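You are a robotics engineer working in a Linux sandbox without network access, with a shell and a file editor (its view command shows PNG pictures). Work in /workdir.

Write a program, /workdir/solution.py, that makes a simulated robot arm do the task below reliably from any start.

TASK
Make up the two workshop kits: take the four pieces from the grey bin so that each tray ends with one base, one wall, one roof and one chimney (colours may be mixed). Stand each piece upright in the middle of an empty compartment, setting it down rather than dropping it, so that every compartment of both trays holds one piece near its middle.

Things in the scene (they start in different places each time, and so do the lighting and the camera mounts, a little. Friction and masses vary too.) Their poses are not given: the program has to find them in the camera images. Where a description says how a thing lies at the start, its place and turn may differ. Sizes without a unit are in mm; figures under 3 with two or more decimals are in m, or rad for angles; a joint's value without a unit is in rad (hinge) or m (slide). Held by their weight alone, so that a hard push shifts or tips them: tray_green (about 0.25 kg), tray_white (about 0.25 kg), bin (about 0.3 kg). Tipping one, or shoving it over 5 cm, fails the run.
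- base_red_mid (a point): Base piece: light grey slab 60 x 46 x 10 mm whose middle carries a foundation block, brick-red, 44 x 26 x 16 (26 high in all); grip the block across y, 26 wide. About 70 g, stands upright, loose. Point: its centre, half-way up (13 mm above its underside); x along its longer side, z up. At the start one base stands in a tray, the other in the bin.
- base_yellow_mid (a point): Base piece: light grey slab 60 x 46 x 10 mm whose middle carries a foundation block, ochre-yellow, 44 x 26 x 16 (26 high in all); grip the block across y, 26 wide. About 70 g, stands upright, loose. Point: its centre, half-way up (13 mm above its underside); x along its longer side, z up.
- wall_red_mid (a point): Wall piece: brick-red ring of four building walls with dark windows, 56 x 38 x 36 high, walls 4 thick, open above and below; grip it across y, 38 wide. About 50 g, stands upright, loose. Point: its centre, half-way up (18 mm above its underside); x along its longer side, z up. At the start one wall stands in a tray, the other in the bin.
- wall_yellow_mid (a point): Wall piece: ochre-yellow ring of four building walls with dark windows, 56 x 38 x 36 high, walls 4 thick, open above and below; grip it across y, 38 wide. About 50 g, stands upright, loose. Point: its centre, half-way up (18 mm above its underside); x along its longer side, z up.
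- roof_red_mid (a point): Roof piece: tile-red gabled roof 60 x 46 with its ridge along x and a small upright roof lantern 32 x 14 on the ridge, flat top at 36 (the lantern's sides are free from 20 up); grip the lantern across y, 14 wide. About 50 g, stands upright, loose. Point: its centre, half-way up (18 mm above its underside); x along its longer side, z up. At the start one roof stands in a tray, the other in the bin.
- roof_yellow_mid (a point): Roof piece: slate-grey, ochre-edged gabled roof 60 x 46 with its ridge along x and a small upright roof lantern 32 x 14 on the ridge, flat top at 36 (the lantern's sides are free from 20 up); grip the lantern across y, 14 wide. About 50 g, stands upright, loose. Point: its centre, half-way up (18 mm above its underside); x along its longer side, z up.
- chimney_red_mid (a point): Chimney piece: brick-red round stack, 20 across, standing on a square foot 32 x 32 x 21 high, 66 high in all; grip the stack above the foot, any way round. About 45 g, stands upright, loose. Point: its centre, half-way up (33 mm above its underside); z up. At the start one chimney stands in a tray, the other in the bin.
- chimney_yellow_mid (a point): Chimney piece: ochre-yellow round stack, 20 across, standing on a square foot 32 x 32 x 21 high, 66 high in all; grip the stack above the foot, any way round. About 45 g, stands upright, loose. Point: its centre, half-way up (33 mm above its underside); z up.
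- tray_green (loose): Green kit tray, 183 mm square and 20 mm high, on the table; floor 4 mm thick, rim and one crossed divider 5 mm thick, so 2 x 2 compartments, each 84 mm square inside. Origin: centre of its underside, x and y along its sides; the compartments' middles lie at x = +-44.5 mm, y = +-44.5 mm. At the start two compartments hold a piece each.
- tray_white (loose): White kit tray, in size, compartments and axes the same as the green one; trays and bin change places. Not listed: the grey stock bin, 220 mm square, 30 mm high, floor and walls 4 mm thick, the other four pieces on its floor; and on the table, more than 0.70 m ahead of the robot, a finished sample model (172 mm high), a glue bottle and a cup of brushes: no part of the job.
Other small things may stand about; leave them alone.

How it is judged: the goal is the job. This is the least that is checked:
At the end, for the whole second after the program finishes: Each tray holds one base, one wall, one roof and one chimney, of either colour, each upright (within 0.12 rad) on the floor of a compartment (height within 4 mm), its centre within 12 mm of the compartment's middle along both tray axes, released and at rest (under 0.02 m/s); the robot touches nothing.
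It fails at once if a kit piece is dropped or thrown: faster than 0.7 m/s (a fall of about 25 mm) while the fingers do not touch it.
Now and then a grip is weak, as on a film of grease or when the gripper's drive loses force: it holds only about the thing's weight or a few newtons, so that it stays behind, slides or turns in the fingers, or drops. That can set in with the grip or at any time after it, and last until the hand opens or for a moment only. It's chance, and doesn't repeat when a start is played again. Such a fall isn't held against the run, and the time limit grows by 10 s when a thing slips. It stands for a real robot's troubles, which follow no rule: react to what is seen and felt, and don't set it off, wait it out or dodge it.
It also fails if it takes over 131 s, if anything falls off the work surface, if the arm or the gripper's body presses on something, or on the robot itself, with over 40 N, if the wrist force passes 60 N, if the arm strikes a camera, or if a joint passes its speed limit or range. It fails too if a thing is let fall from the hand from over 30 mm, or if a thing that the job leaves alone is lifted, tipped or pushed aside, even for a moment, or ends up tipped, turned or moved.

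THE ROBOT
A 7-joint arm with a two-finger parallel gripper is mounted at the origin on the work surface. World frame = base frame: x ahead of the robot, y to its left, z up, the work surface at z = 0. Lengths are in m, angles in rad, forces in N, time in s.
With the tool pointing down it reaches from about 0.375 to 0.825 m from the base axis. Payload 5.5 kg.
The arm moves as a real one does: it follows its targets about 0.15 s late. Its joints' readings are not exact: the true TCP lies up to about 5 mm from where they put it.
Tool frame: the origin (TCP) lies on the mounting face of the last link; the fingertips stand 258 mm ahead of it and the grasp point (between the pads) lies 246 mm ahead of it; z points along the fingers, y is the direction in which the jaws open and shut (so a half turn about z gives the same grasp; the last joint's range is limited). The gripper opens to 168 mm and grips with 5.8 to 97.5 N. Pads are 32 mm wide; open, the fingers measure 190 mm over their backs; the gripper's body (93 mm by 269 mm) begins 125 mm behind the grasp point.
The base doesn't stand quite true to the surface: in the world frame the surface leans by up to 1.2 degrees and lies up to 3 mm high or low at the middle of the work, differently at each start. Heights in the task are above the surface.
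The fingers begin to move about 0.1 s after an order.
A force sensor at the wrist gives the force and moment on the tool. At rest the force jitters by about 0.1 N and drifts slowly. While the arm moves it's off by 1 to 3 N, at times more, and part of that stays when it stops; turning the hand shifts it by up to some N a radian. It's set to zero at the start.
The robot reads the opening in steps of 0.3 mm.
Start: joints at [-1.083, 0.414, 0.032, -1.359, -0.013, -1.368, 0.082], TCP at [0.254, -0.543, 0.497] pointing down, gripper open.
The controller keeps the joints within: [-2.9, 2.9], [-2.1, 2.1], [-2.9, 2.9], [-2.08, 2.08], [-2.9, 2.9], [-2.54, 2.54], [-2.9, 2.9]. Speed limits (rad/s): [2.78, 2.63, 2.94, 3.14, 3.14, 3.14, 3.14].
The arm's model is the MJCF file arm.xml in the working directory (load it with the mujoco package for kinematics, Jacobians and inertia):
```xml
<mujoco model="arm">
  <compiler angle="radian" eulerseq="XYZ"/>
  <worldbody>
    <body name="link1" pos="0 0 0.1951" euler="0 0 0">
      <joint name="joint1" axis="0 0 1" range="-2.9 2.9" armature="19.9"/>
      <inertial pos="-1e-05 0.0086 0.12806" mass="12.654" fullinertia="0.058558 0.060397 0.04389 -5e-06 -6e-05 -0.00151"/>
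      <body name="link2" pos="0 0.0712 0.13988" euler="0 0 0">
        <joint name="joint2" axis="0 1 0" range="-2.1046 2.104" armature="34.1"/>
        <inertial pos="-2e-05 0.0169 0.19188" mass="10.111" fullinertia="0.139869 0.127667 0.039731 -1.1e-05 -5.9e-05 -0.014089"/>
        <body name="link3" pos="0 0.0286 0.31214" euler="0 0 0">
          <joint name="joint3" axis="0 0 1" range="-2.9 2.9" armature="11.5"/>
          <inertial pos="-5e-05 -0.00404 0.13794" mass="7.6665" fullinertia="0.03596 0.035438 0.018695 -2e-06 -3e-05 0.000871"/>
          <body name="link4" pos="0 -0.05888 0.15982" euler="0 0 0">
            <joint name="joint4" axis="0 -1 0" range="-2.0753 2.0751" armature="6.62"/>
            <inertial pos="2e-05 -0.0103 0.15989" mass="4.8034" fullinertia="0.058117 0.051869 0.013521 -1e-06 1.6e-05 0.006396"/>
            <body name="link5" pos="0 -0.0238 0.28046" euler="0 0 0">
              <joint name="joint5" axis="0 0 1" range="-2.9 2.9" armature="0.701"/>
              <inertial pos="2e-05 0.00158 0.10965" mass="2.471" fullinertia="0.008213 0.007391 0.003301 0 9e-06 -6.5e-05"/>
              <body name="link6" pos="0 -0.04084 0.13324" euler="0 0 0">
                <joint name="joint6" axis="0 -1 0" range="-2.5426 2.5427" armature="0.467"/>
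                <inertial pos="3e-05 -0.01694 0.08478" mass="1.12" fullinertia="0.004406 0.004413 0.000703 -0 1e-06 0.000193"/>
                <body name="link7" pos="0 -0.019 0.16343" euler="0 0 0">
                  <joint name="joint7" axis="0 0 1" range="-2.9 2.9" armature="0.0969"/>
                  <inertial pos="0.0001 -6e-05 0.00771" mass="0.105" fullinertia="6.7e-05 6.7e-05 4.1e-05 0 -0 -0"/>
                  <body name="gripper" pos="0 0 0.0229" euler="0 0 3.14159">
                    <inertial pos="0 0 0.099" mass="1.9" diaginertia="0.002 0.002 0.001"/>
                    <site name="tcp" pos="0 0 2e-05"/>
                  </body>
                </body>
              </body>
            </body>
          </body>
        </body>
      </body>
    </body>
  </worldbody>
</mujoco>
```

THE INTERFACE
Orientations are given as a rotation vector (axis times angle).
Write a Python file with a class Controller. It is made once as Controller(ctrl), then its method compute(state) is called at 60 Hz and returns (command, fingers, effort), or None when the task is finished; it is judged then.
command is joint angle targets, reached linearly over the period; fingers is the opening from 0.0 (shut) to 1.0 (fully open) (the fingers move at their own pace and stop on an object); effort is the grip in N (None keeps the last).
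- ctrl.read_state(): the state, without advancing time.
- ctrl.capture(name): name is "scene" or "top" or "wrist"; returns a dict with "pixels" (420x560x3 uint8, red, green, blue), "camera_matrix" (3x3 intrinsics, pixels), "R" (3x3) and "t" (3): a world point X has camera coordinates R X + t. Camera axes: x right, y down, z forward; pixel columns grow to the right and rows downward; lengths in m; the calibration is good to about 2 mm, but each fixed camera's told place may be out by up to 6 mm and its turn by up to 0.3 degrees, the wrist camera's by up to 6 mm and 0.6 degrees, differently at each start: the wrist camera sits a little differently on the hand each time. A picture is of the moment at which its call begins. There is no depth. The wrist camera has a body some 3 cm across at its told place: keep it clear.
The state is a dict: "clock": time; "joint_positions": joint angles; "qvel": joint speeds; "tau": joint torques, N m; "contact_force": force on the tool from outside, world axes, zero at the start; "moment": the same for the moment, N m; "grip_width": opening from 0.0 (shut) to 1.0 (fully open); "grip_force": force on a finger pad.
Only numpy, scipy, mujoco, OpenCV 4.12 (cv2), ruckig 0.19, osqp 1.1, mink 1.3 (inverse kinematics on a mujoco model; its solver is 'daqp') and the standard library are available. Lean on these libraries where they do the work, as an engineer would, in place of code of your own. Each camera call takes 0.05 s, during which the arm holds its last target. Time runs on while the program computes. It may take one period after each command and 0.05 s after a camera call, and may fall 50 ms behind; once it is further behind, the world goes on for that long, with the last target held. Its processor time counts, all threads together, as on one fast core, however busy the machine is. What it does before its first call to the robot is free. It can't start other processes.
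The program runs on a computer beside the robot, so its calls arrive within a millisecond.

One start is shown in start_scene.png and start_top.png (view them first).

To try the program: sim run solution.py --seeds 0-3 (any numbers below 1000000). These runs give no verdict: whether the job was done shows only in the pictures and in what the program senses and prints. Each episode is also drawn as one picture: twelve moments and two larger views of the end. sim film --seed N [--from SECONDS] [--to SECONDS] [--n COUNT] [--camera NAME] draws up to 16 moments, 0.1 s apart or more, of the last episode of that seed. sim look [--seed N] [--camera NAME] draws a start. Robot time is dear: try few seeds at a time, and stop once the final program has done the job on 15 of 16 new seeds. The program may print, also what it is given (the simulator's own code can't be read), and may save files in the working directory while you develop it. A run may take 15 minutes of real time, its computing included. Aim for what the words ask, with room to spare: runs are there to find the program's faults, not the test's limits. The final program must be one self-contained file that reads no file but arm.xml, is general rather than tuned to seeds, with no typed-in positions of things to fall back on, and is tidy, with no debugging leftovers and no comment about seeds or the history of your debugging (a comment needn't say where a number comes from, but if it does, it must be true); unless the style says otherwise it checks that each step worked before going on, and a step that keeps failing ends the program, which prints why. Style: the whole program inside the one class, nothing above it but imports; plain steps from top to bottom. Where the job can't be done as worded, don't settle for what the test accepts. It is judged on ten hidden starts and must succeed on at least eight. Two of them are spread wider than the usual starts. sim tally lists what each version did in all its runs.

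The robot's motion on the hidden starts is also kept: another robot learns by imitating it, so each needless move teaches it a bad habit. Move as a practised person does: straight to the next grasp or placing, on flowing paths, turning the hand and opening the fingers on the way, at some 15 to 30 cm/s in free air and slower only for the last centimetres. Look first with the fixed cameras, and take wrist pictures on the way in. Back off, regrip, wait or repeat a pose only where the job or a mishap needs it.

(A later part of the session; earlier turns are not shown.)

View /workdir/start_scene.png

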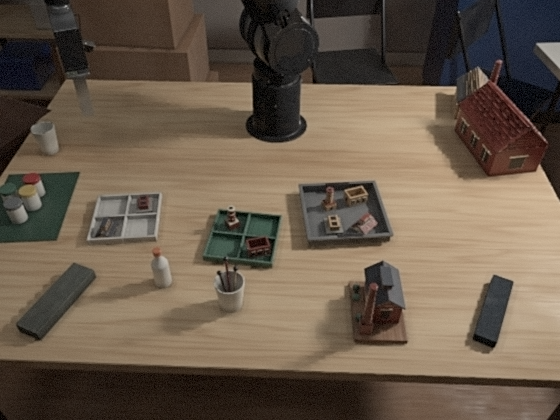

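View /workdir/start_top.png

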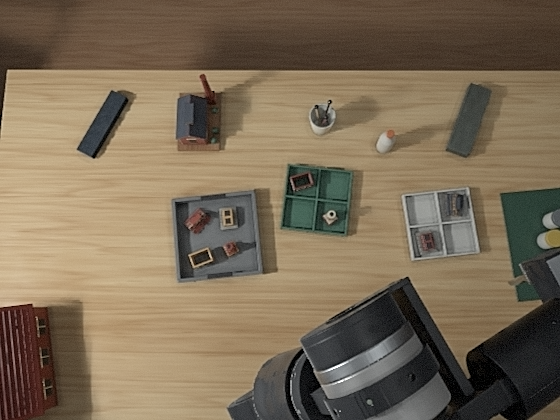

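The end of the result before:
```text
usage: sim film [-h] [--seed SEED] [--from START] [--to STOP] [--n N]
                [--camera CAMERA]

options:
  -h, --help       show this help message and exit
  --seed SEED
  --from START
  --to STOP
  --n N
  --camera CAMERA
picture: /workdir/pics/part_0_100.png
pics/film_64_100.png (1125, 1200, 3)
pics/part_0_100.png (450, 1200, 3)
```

```bash
cd /workdir && cat > ver.py <<'E'
import sys,re,subprocess,glob,cv2,numpy as np
txt=open(sys.argv[1]).read(); rows=[]
for seed,T in re.findall(r'seed (\d+): \w+.*?\(([\d.]+) s',txt):
    T=float(T)
    film=cv2.imread(re.search(r'seed %s drawn, picture: (\S+)'%seed,txt).group(1))
    o=subprocess.run(['sim','film','--seed',seed,'--from',str(T-5.6),'--to',str(T),'--n','2','--camera','top'],capture_output=True,text=True).stdout
    p=cv2.imread(o.split()[-1])
    up=lambda a,s:cv2.resize(a,s,interpolation=cv2.INTER_CUBIC)
    r=np.hstack([up(film[675+110:675+370,130:470],(600,460)),up(p[140:330,90:510],(1016,460)),up(p[140:330,690:1110],(1016,460))])
    cv2.putText(r,seed,(5,30),0,1,(0,0,255),2); rows.append(r)
for k in range(0,len(rows),2): cv2.imwrite('v%d.png'%(k//2),np.vstack(rows[k:k+2]))
E
python ver.py final1.txt
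```

View /workdir/v0.png

View /workdir/v1.png

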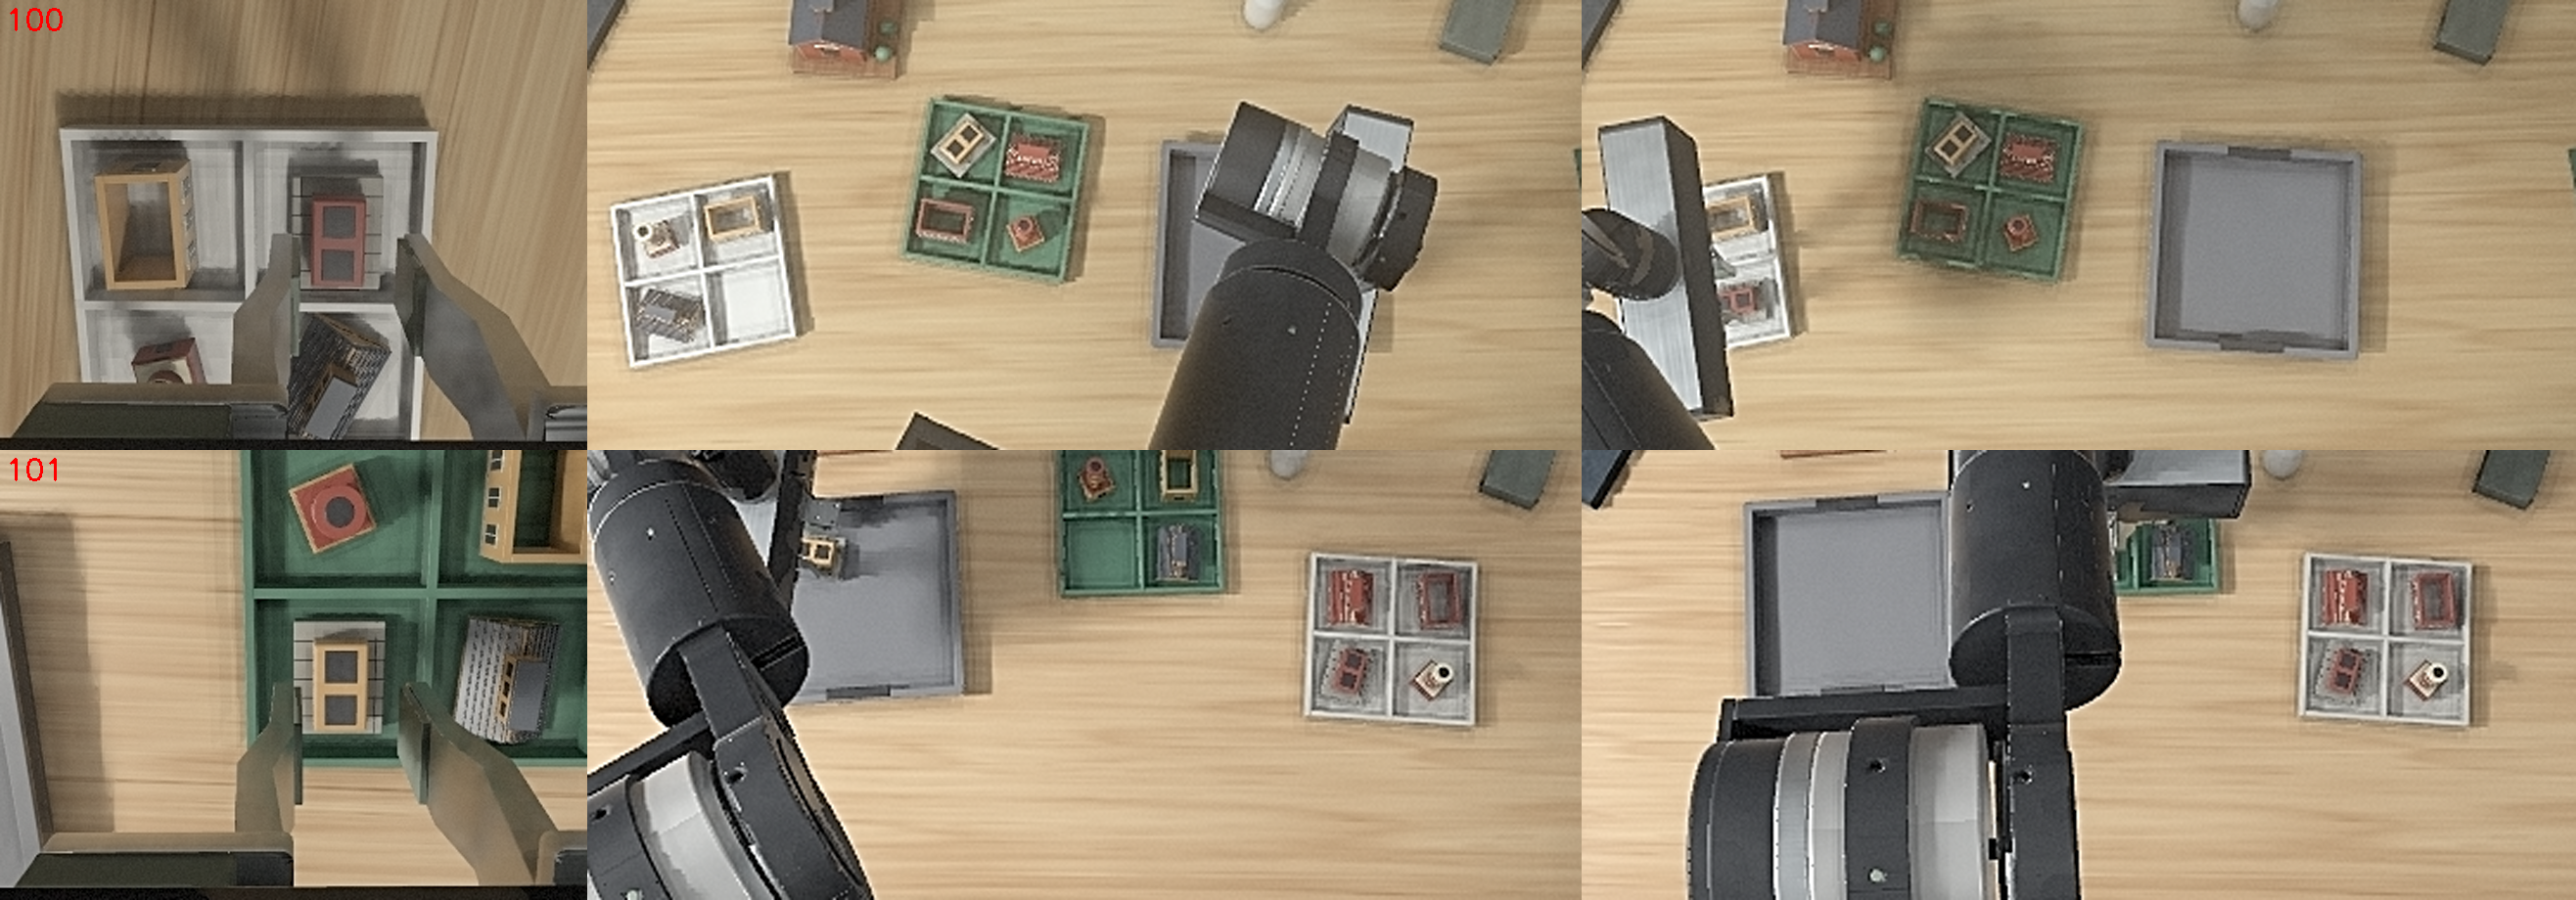

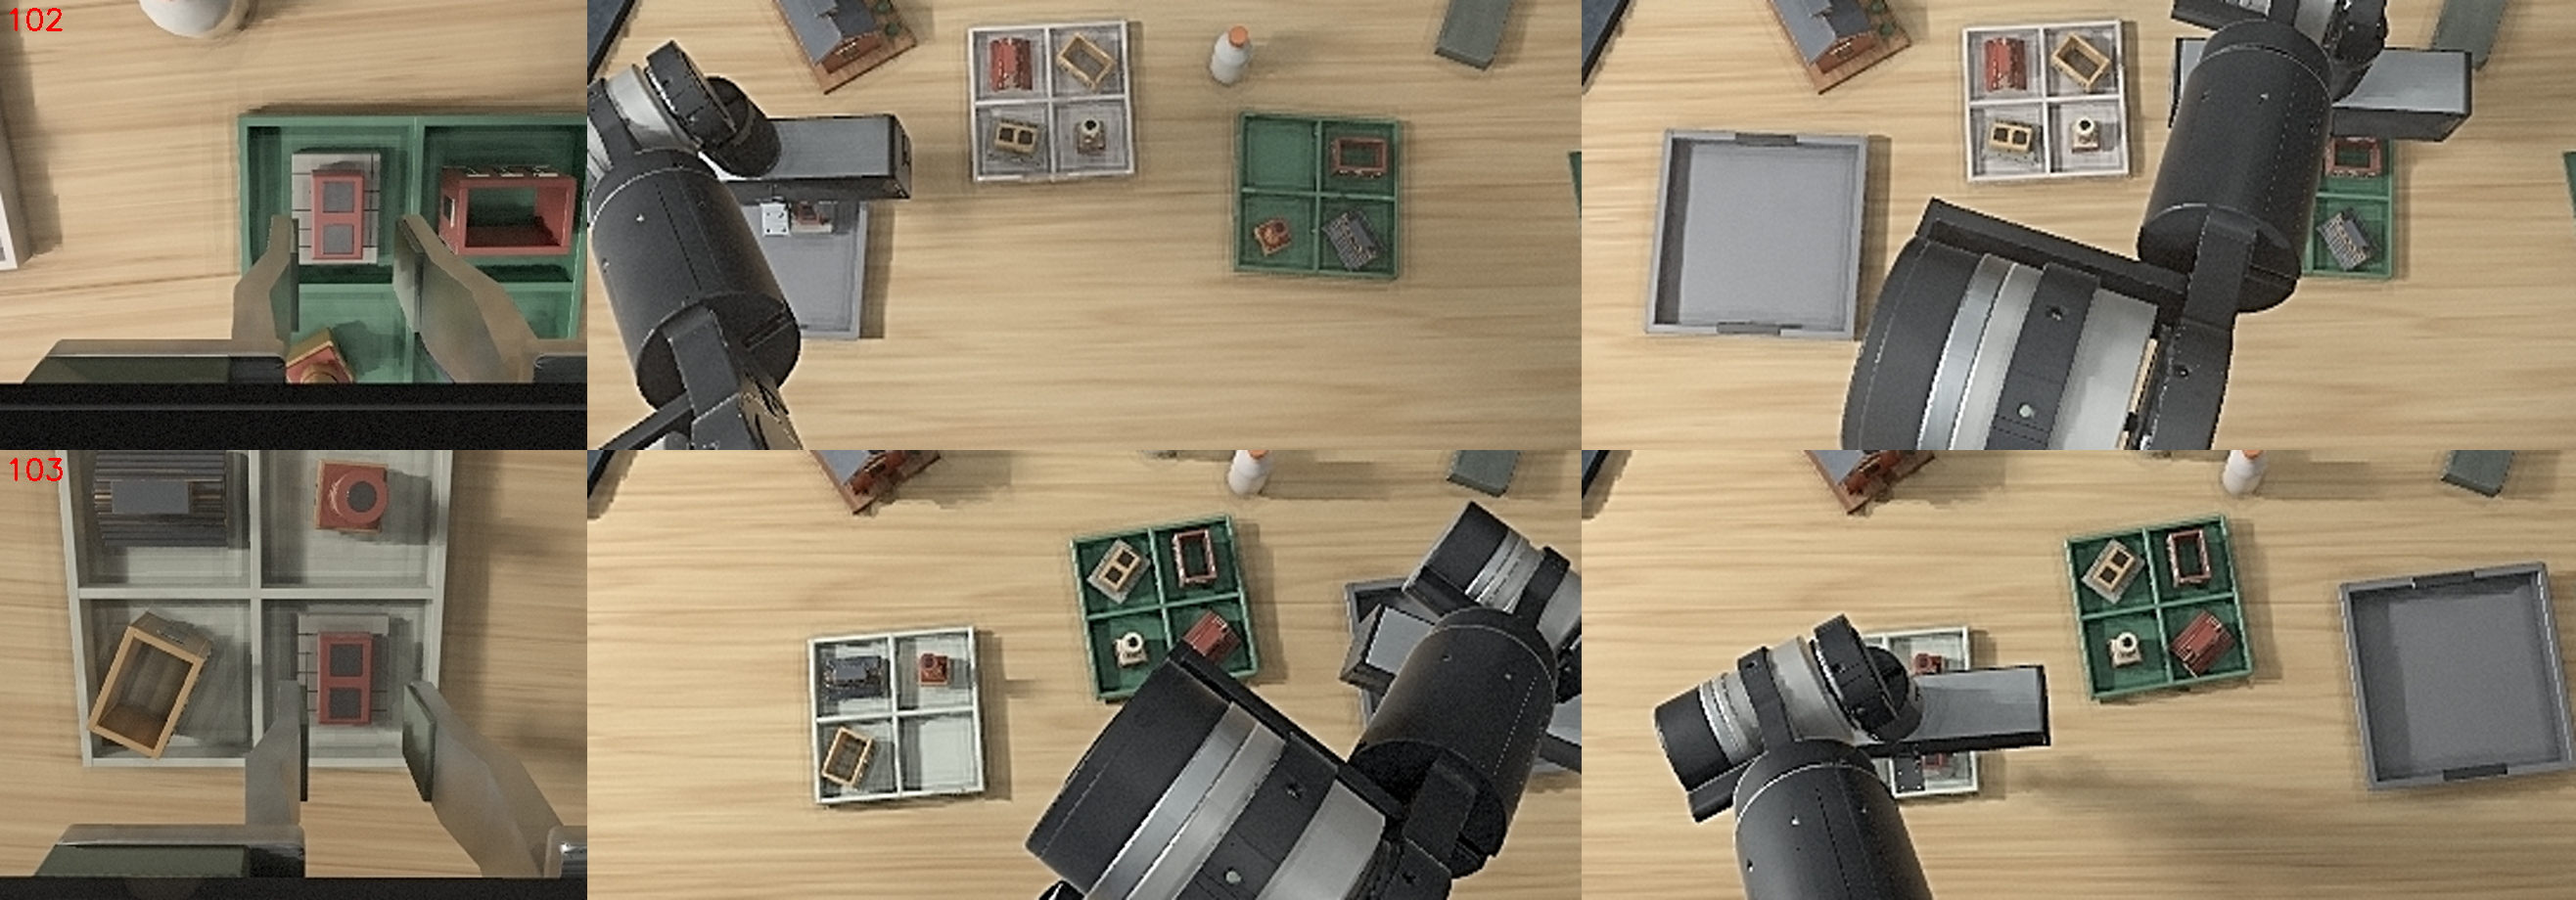

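```bash
cd /workdir && sim run solution.py --seeds 104-109 2>&1 | tee final2.txt | grep -v drawn; sed -i 's/p\[140:330,90:510\]/p[125:315,90:510]/; s/p\[140:330,690:1110\]/p[125:315,690:1110]/' ver.py; python ver.py final2.txt
```

View /workdir/v0.png

View /workdir/v1.png

View /workdir/v2.png

```text
seed 104: ran (37.87 s)
  peaks (forces smoothed over 0.04 s; joint_speed as a share of its limit): {'wrist_N': 20.92, 'joint_speed': 0.46}
  printed:
    4.3 s, red chimney: it slipped out of the fingers
    Both kits are made up.
seed 105: ran (20.99 s, 0.06 s of it while the program computed)
  peaks (forces smoothed over 0.04 s; joint_speed as a share of its limit): {'wrist_N': 21.36, 'joint_speed': 0.42}
  printed:
    Giving up: the green tray can't be made out from above
seed 106: ran (36.58 s)
  peaks (forces smoothed over 0.04 s; joint_speed as a share of its limit): {'wrist_N': 25.57, 'joint_speed': 0.42}
  printed:
    Both kits are made up.
seed 107: ran (32.45 s, 0.08 s of it while the program computed)
  peaks (forces smoothed over 0.04 s; joint_speed as a share of its limit): {'wrist_N': 21.25, 'joint_speed': 0.49}
  printed:
    Both kits are made up.
seed 108: ran (37.1 s, 0.07 s of it while the program computed)
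  peaks (forces smoothed over 0.04 s; joint_speed as a share of its limit): {'wrist_N': 21.57, 'joint_speed': 0.38}
  printed:
    6.5 s, yellow chimney: it slipped out of the fingers
    Both kits are made up.
seed 109: ran (35.76 s, 0.06 s of it while the program computed)
  peaks (forces smoothed over 0.04 s; joint_speed as a share of its limit): {'wrist_N': 22.81, 'joint_speed': 0.49}
  printed:
    Both kits are made up.
6 run
```

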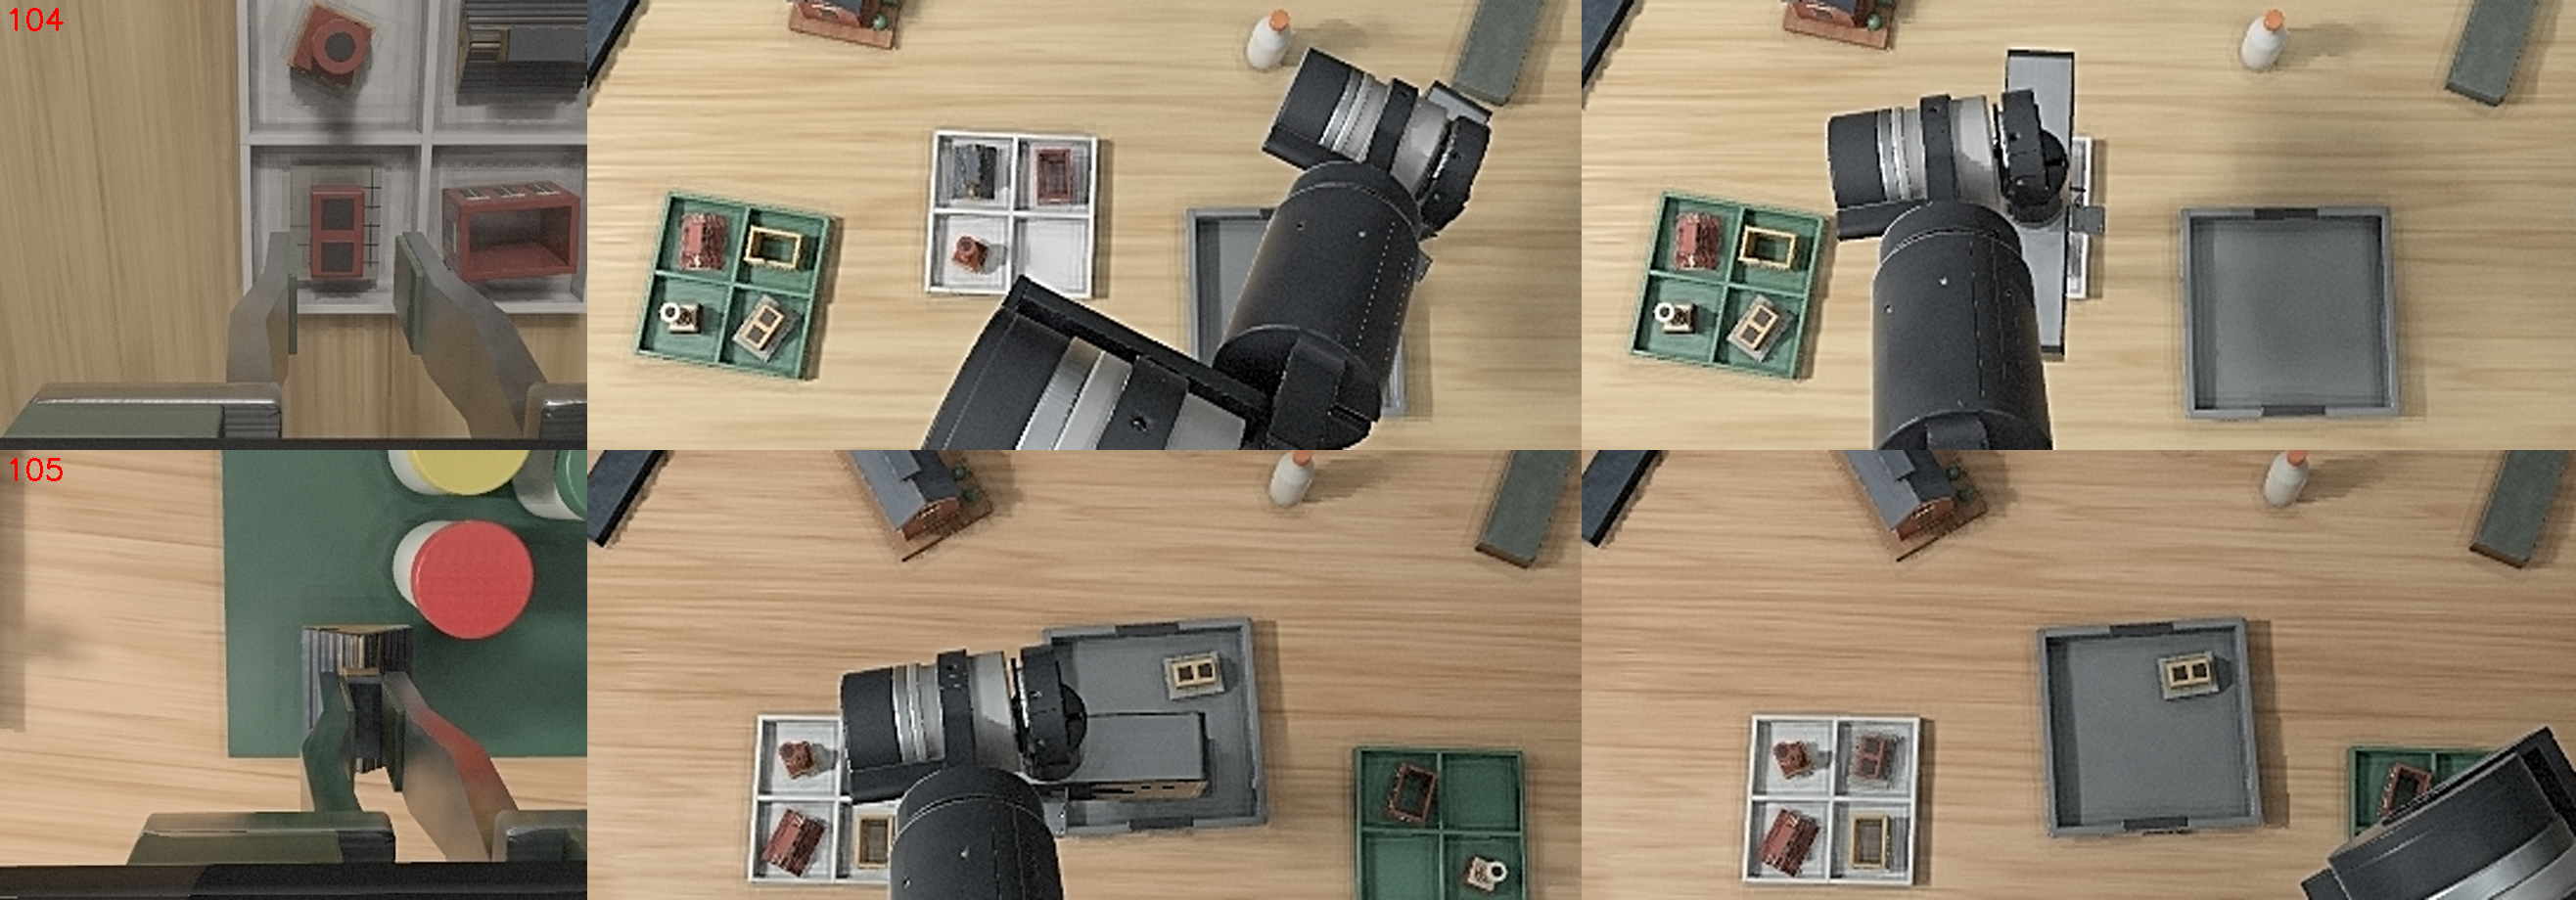

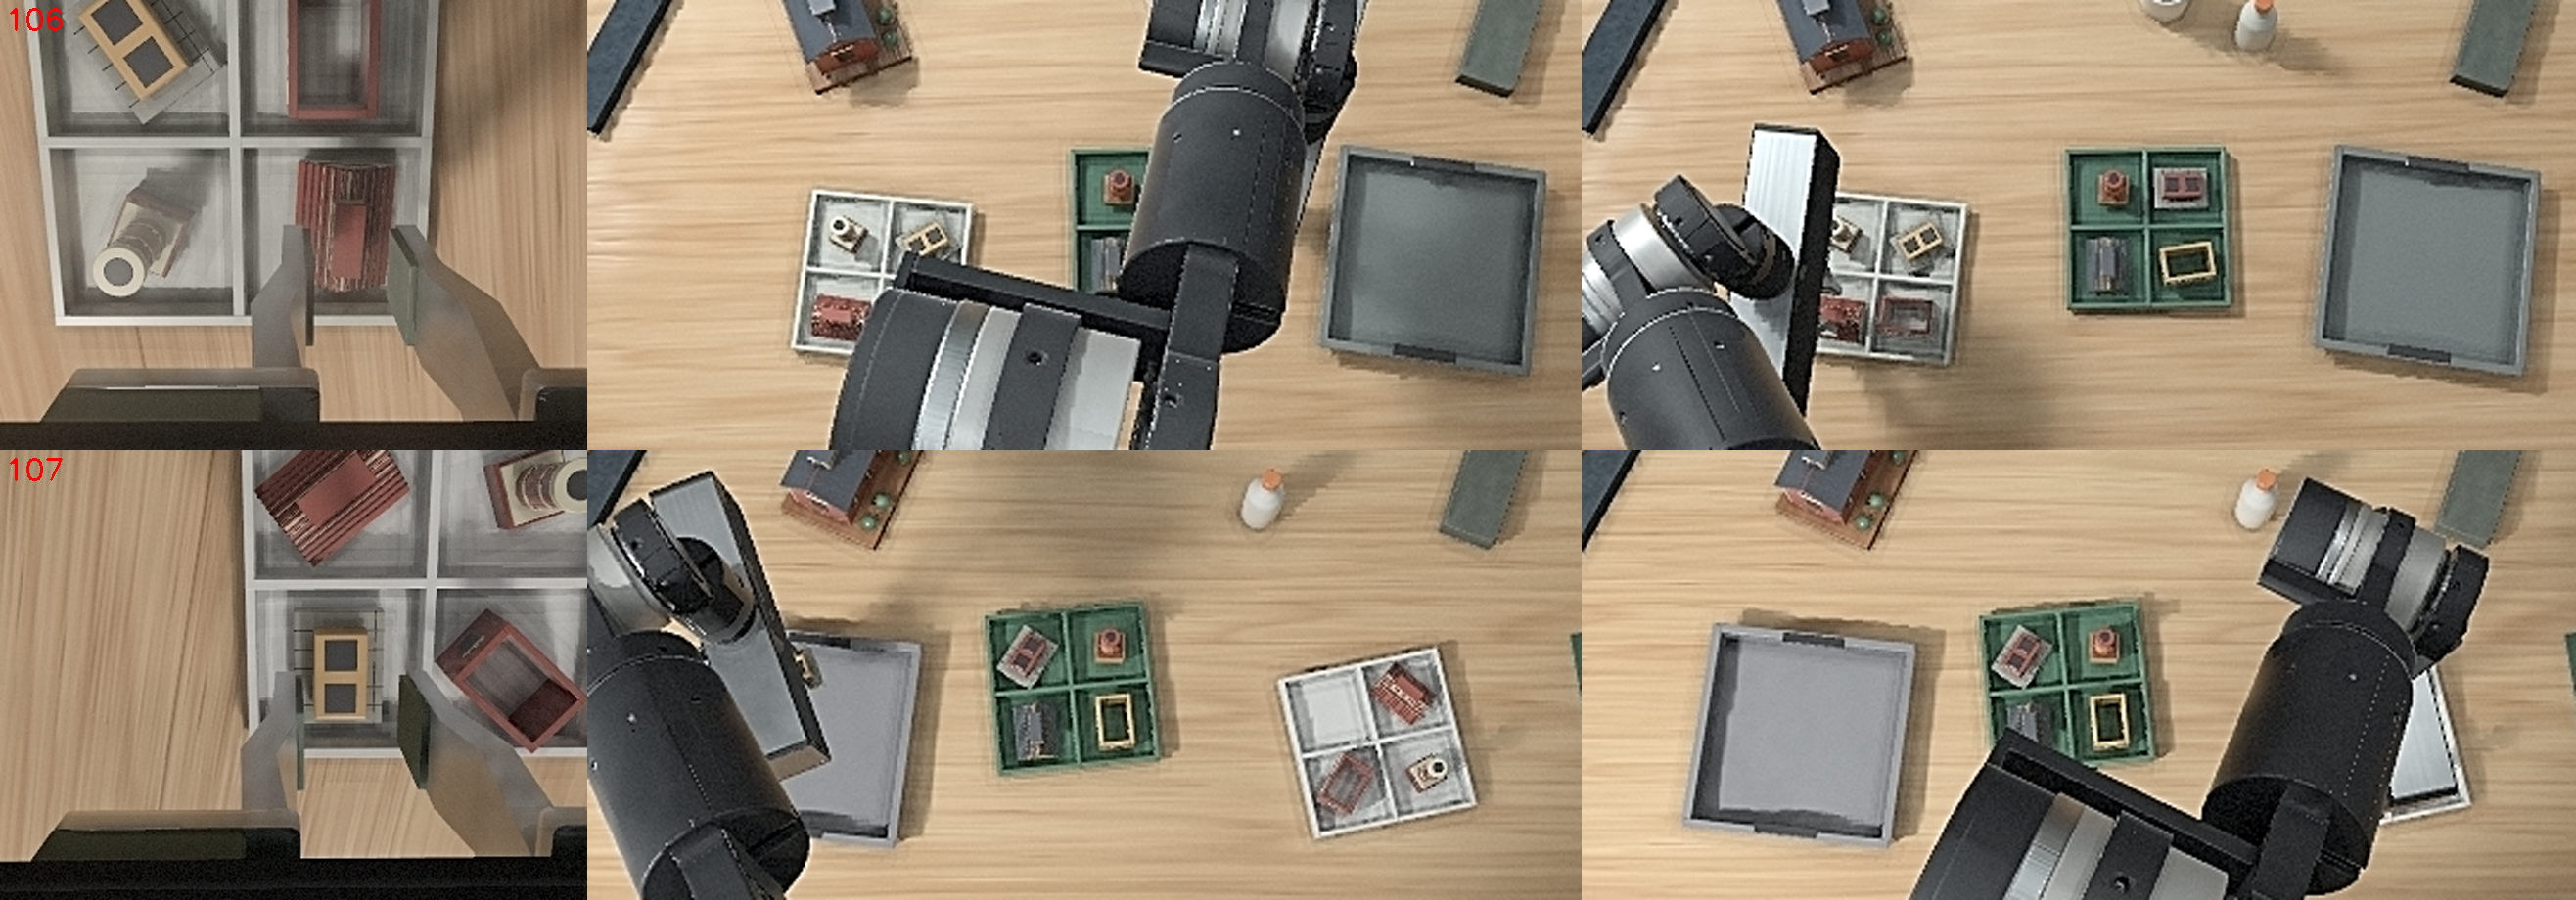

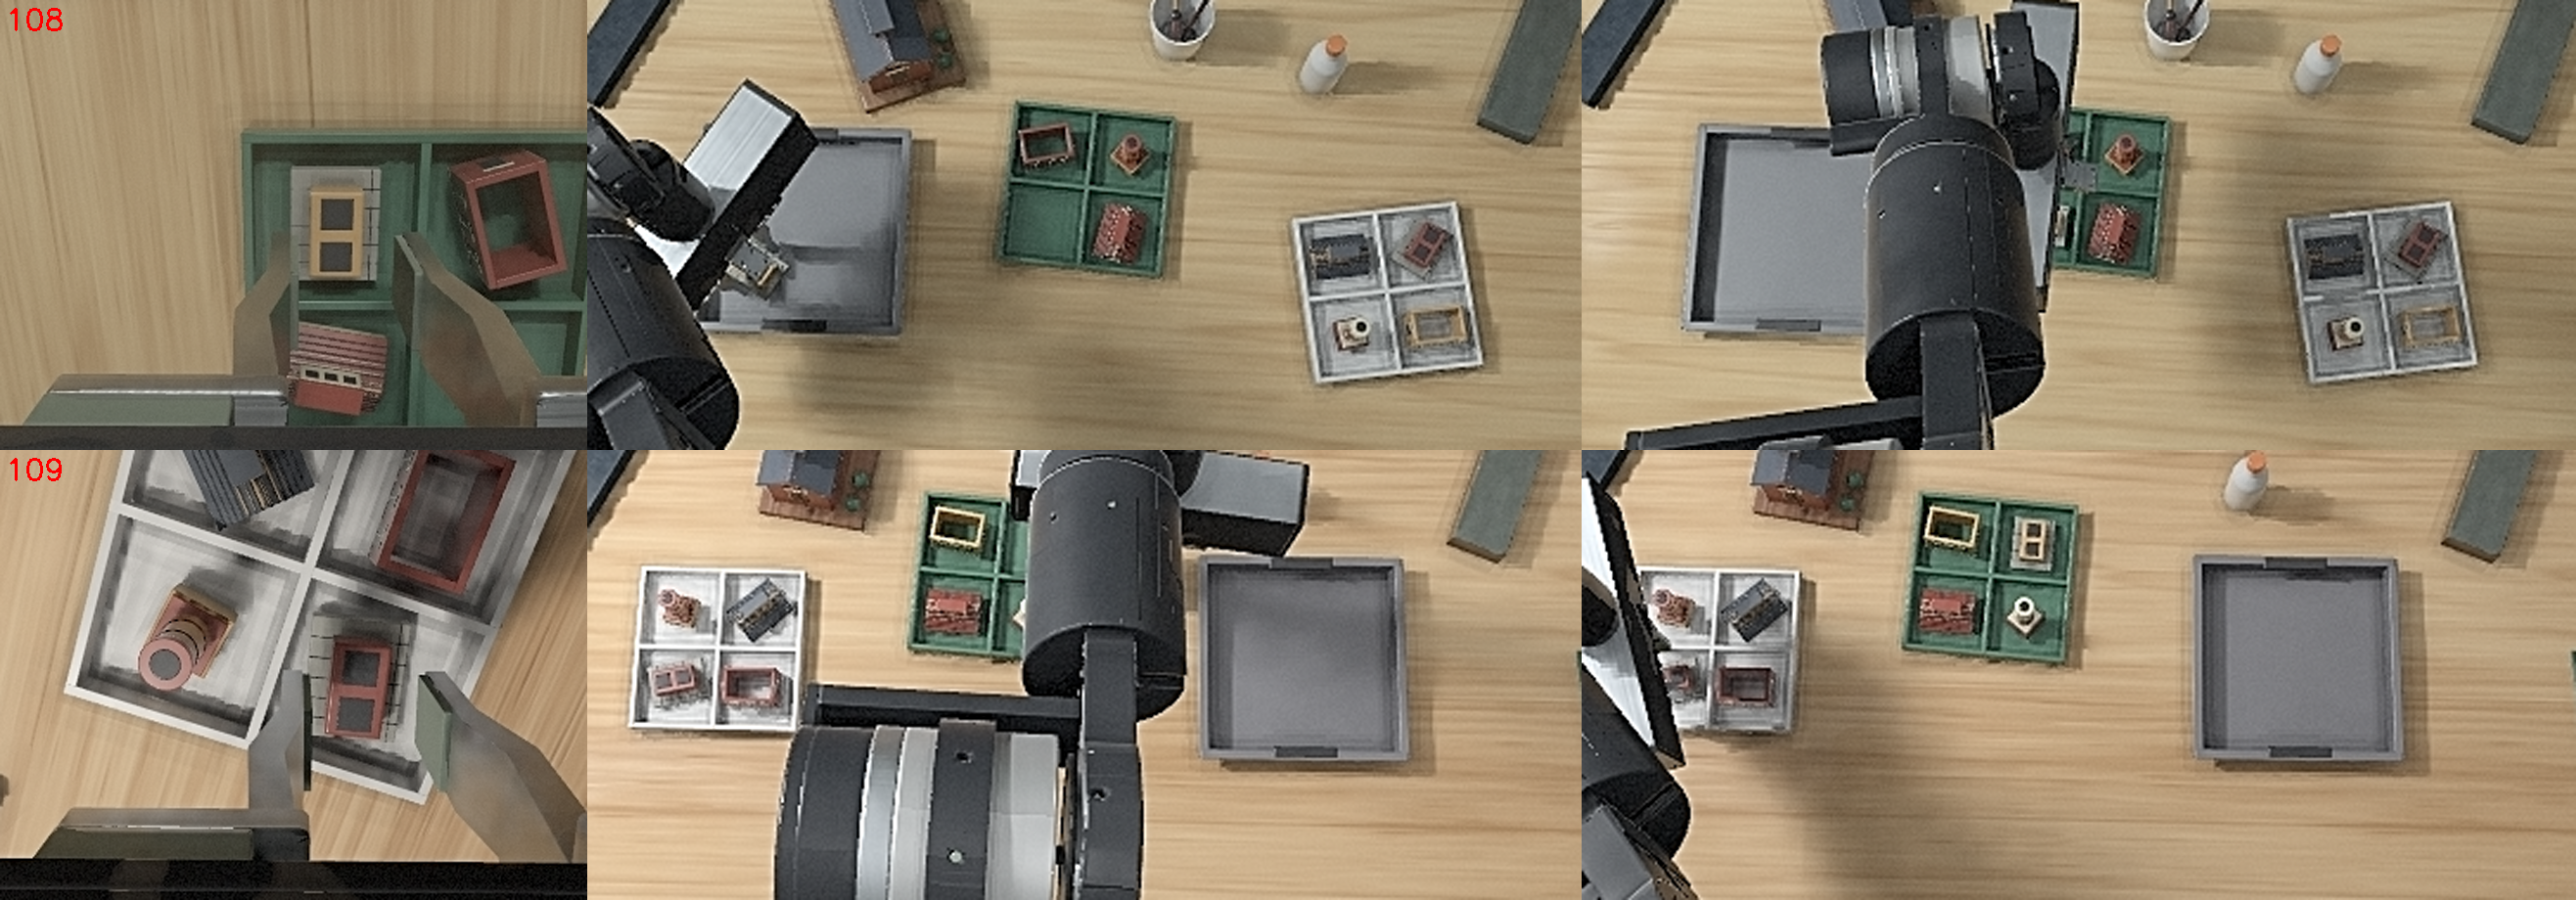

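```bash
cd /workdir && cat grab.py lib.py off.py; ls data/start* | wc -l; ls -t data/start* | head -1; sim run grab.py --seeds 105 | head -5; ls -t data/start* | head -1
```

```text
import numpy as np, pickle, time
class Controller:
    def __init__(s, ctrl): s.c=ctrl
    def compute(s, st):
        d={n:s.c.capture(n) for n in ("top","scene","wrist")}
        d['state']=st
        import glob
        pickle.dump(d,open('/workdir/data/start_x%06d.pkl'%(int(d['top']['pixels'].sum())%1000000),'wb'))
        return None
import cv2,numpy as np,pickle,glob,mujoco
cv2.setNumThreads(1)
from scipy.spatial.transform import Rotation as Rot
np.set_printoptions(precision=4,suppress=True,linewidth=170)
m=mujoco.MjModel.from_xml_path('arm.xml');D=mujoco.MjData(m)
def fk(q):
    D.qpos[:]=q;mujoco.mj_kinematics(m,D);T=np.eye(4);T[:3,:3]=D.site_xmat[0].reshape(3,3);T[:3,3]=D.site_xpos[0];return T
def surveys(): return [pickle.load(open(f,'rb')) for f in sorted(glob.glob('data/survey*'))]
def starts(): return [pickle.load(open(f,'rb')) for f in sorted(glob.glob('data/start_*'))]
def tile(a,n,name='m.png'):
    a=list(a)
    while len(a)%n:a.append(a[0]*0)
    cv2.imwrite(name,np.vstack([np.hstack(a[i:i+n]) for i in range(0,len(a),n)])[...,::-1])
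from lib import *
import importlib,solution
class Fake:
    def __init__(s,d): s.d=d;s.st=d['state']
    def read_state(s): return s.st
    def capture(s,n): return s.d[n]
def drain(g):
    try:
        while True: next(g)
    except StopIteration as e: return e.value
def start(d):
    c=solution.Controller(Fake(d));c.calibrate_wrist_camera();v=[c.fixed_view('top'),c.fixed_view('scene')];f=c.find_boxes(v);c.find_light(v[0],f);drain(c.find_pieces(v,f));return c,v,f
def replay(f):
    r=pickle.load(open(f,'rb'));P=r['pics'];d={p['name']:p for p in P[:3]};d['state']=P[0]['state'];c,v,fr=start(d)
    def views(tmax=1e9):
        for p in P[3:-2]:
            if p['state']['clock']>tmax:break
            c.ctrl.d={'wrist':p};c.ctrl.st=p['state'];c.sense();yield drain(c.wrist_view())
    return r,c,views
32
data/start_x798144.pkl
seed 105: ran (1.45 s)
  peaks (forces smoothed over 0.04 s; joint_speed as a share of its limit): {'wrist_N': 0.03, 'joint_speed': 0.0}
1 run
data/start_x566407.pkl
```

```bash
cd /workdir && cat > z7.py <<'E'
from off import *
d=pickle.load(open('data/start_x566407.pkl','rb'))
c,v,f=start(d)
for n,b in c.boxes.items(): print(n,b[:3,3])
ims=[(x.rgb*(.5+.5*x.free[...,None])).astype(np.uint8) for x in v]
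rs=[]
for x in v:
    rgb,free=c.rectify(x,c.frame([.15,-.7,.015]),.0025,(300,560)); rs.append(np.ascontiguousarray((rgb*(.5+.5*free[...,None])).astype(np.uint8).transpose(1,0,2)[::-1,::-1]))
m=np.vstack([np.hstack(ims),np.hstack(rs)])
cv2.imwrite('m.png',cv2.resize(m,None,fx=1.5,fy=1.5)[...,::-1])
P=[]
for d in starts():
    c=solution.Controller(Fake(d));c.find_boxes([c.fixed_view('top'),c.fixed_view('scene')]);P+=[b[:2,3] for b in c.boxes.values()]
P=np.array(P);print(P[np.argsort(P[:,1])].round(3).T)
E
OMP_NUM_THREADS=1 python z7.py
```

View /workdir/m.png

```text
green [ 0.3948 -0.6989 -0.    ]
white [0.4092 0.2878 0.0001]
bin [ 0.4983 -0.0562  0.0001]
[[ 0.395  0.478  0.518  0.521  0.47   0.567  0.484  0.461  0.551  0.521  0.434  0.505  0.404  0.488  0.575  0.486  0.511  0.479  0.455  0.444  0.437  0.388  0.536
   0.522  0.424  0.548  0.532  0.455  0.464  0.446  0.458  0.48   0.459  0.54   0.644  0.633  0.498  0.653  0.626  0.554  0.531  0.609  0.609  0.555  0.471  0.59
   0.562  0.575  0.606  0.465  0.551  0.565  0.588  0.59   0.595  0.563  0.554  0.565  0.569  0.599  0.529  0.594  0.566  0.607  0.545  0.569  0.536  0.543  0.57
   0.479  0.523  0.527  0.509  0.443  0.409  0.567  0.475  0.544  0.5    0.494  0.403  0.37   0.503  0.532  0.509  0.529  0.457  0.53   0.534  0.562  0.41   0.467
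   0.46   0.463  0.431  0.456  0.445  0.458  0.449]
 [-0.699 -0.417 -0.382 -0.38  -0.379 -0.361 -0.336 -0.334 -0.331 -0.326 -0.324 -0.323 -0.322 -0.31  -0.29  -0.287 -0.287 -0.285 -0.281 -0.276 -0.273 -0.272 -0.272
  -0.27  -0.253 -0.248 -0.243 -0.24  -0.234 -0.218 -0.218 -0.206 -0.205 -0.127 -0.092 -0.063 -0.056 -0.046 -0.042 -0.035 -0.027 -0.025 -0.013 -0.011 -0.009 -0.
   0.013  0.016  0.021  0.022  0.024  0.025  0.035  0.045  0.046  0.048  0.053  0.06   0.064  0.064  0.066  0.067  0.077  0.089  0.089  0.112  0.239  0.247  0.267
   0.273  0.276  0.282  0.283  0.288  0.288  0.3    0.308  0.318  0.318  0.325  0.326  0.332  0.332  0.339  0.339  0.34   0.345  0.347  0.352  0.353  0.36   0.363
   0.372  0.376  0.38   0.387  0.391  0.394  0.421]]
```

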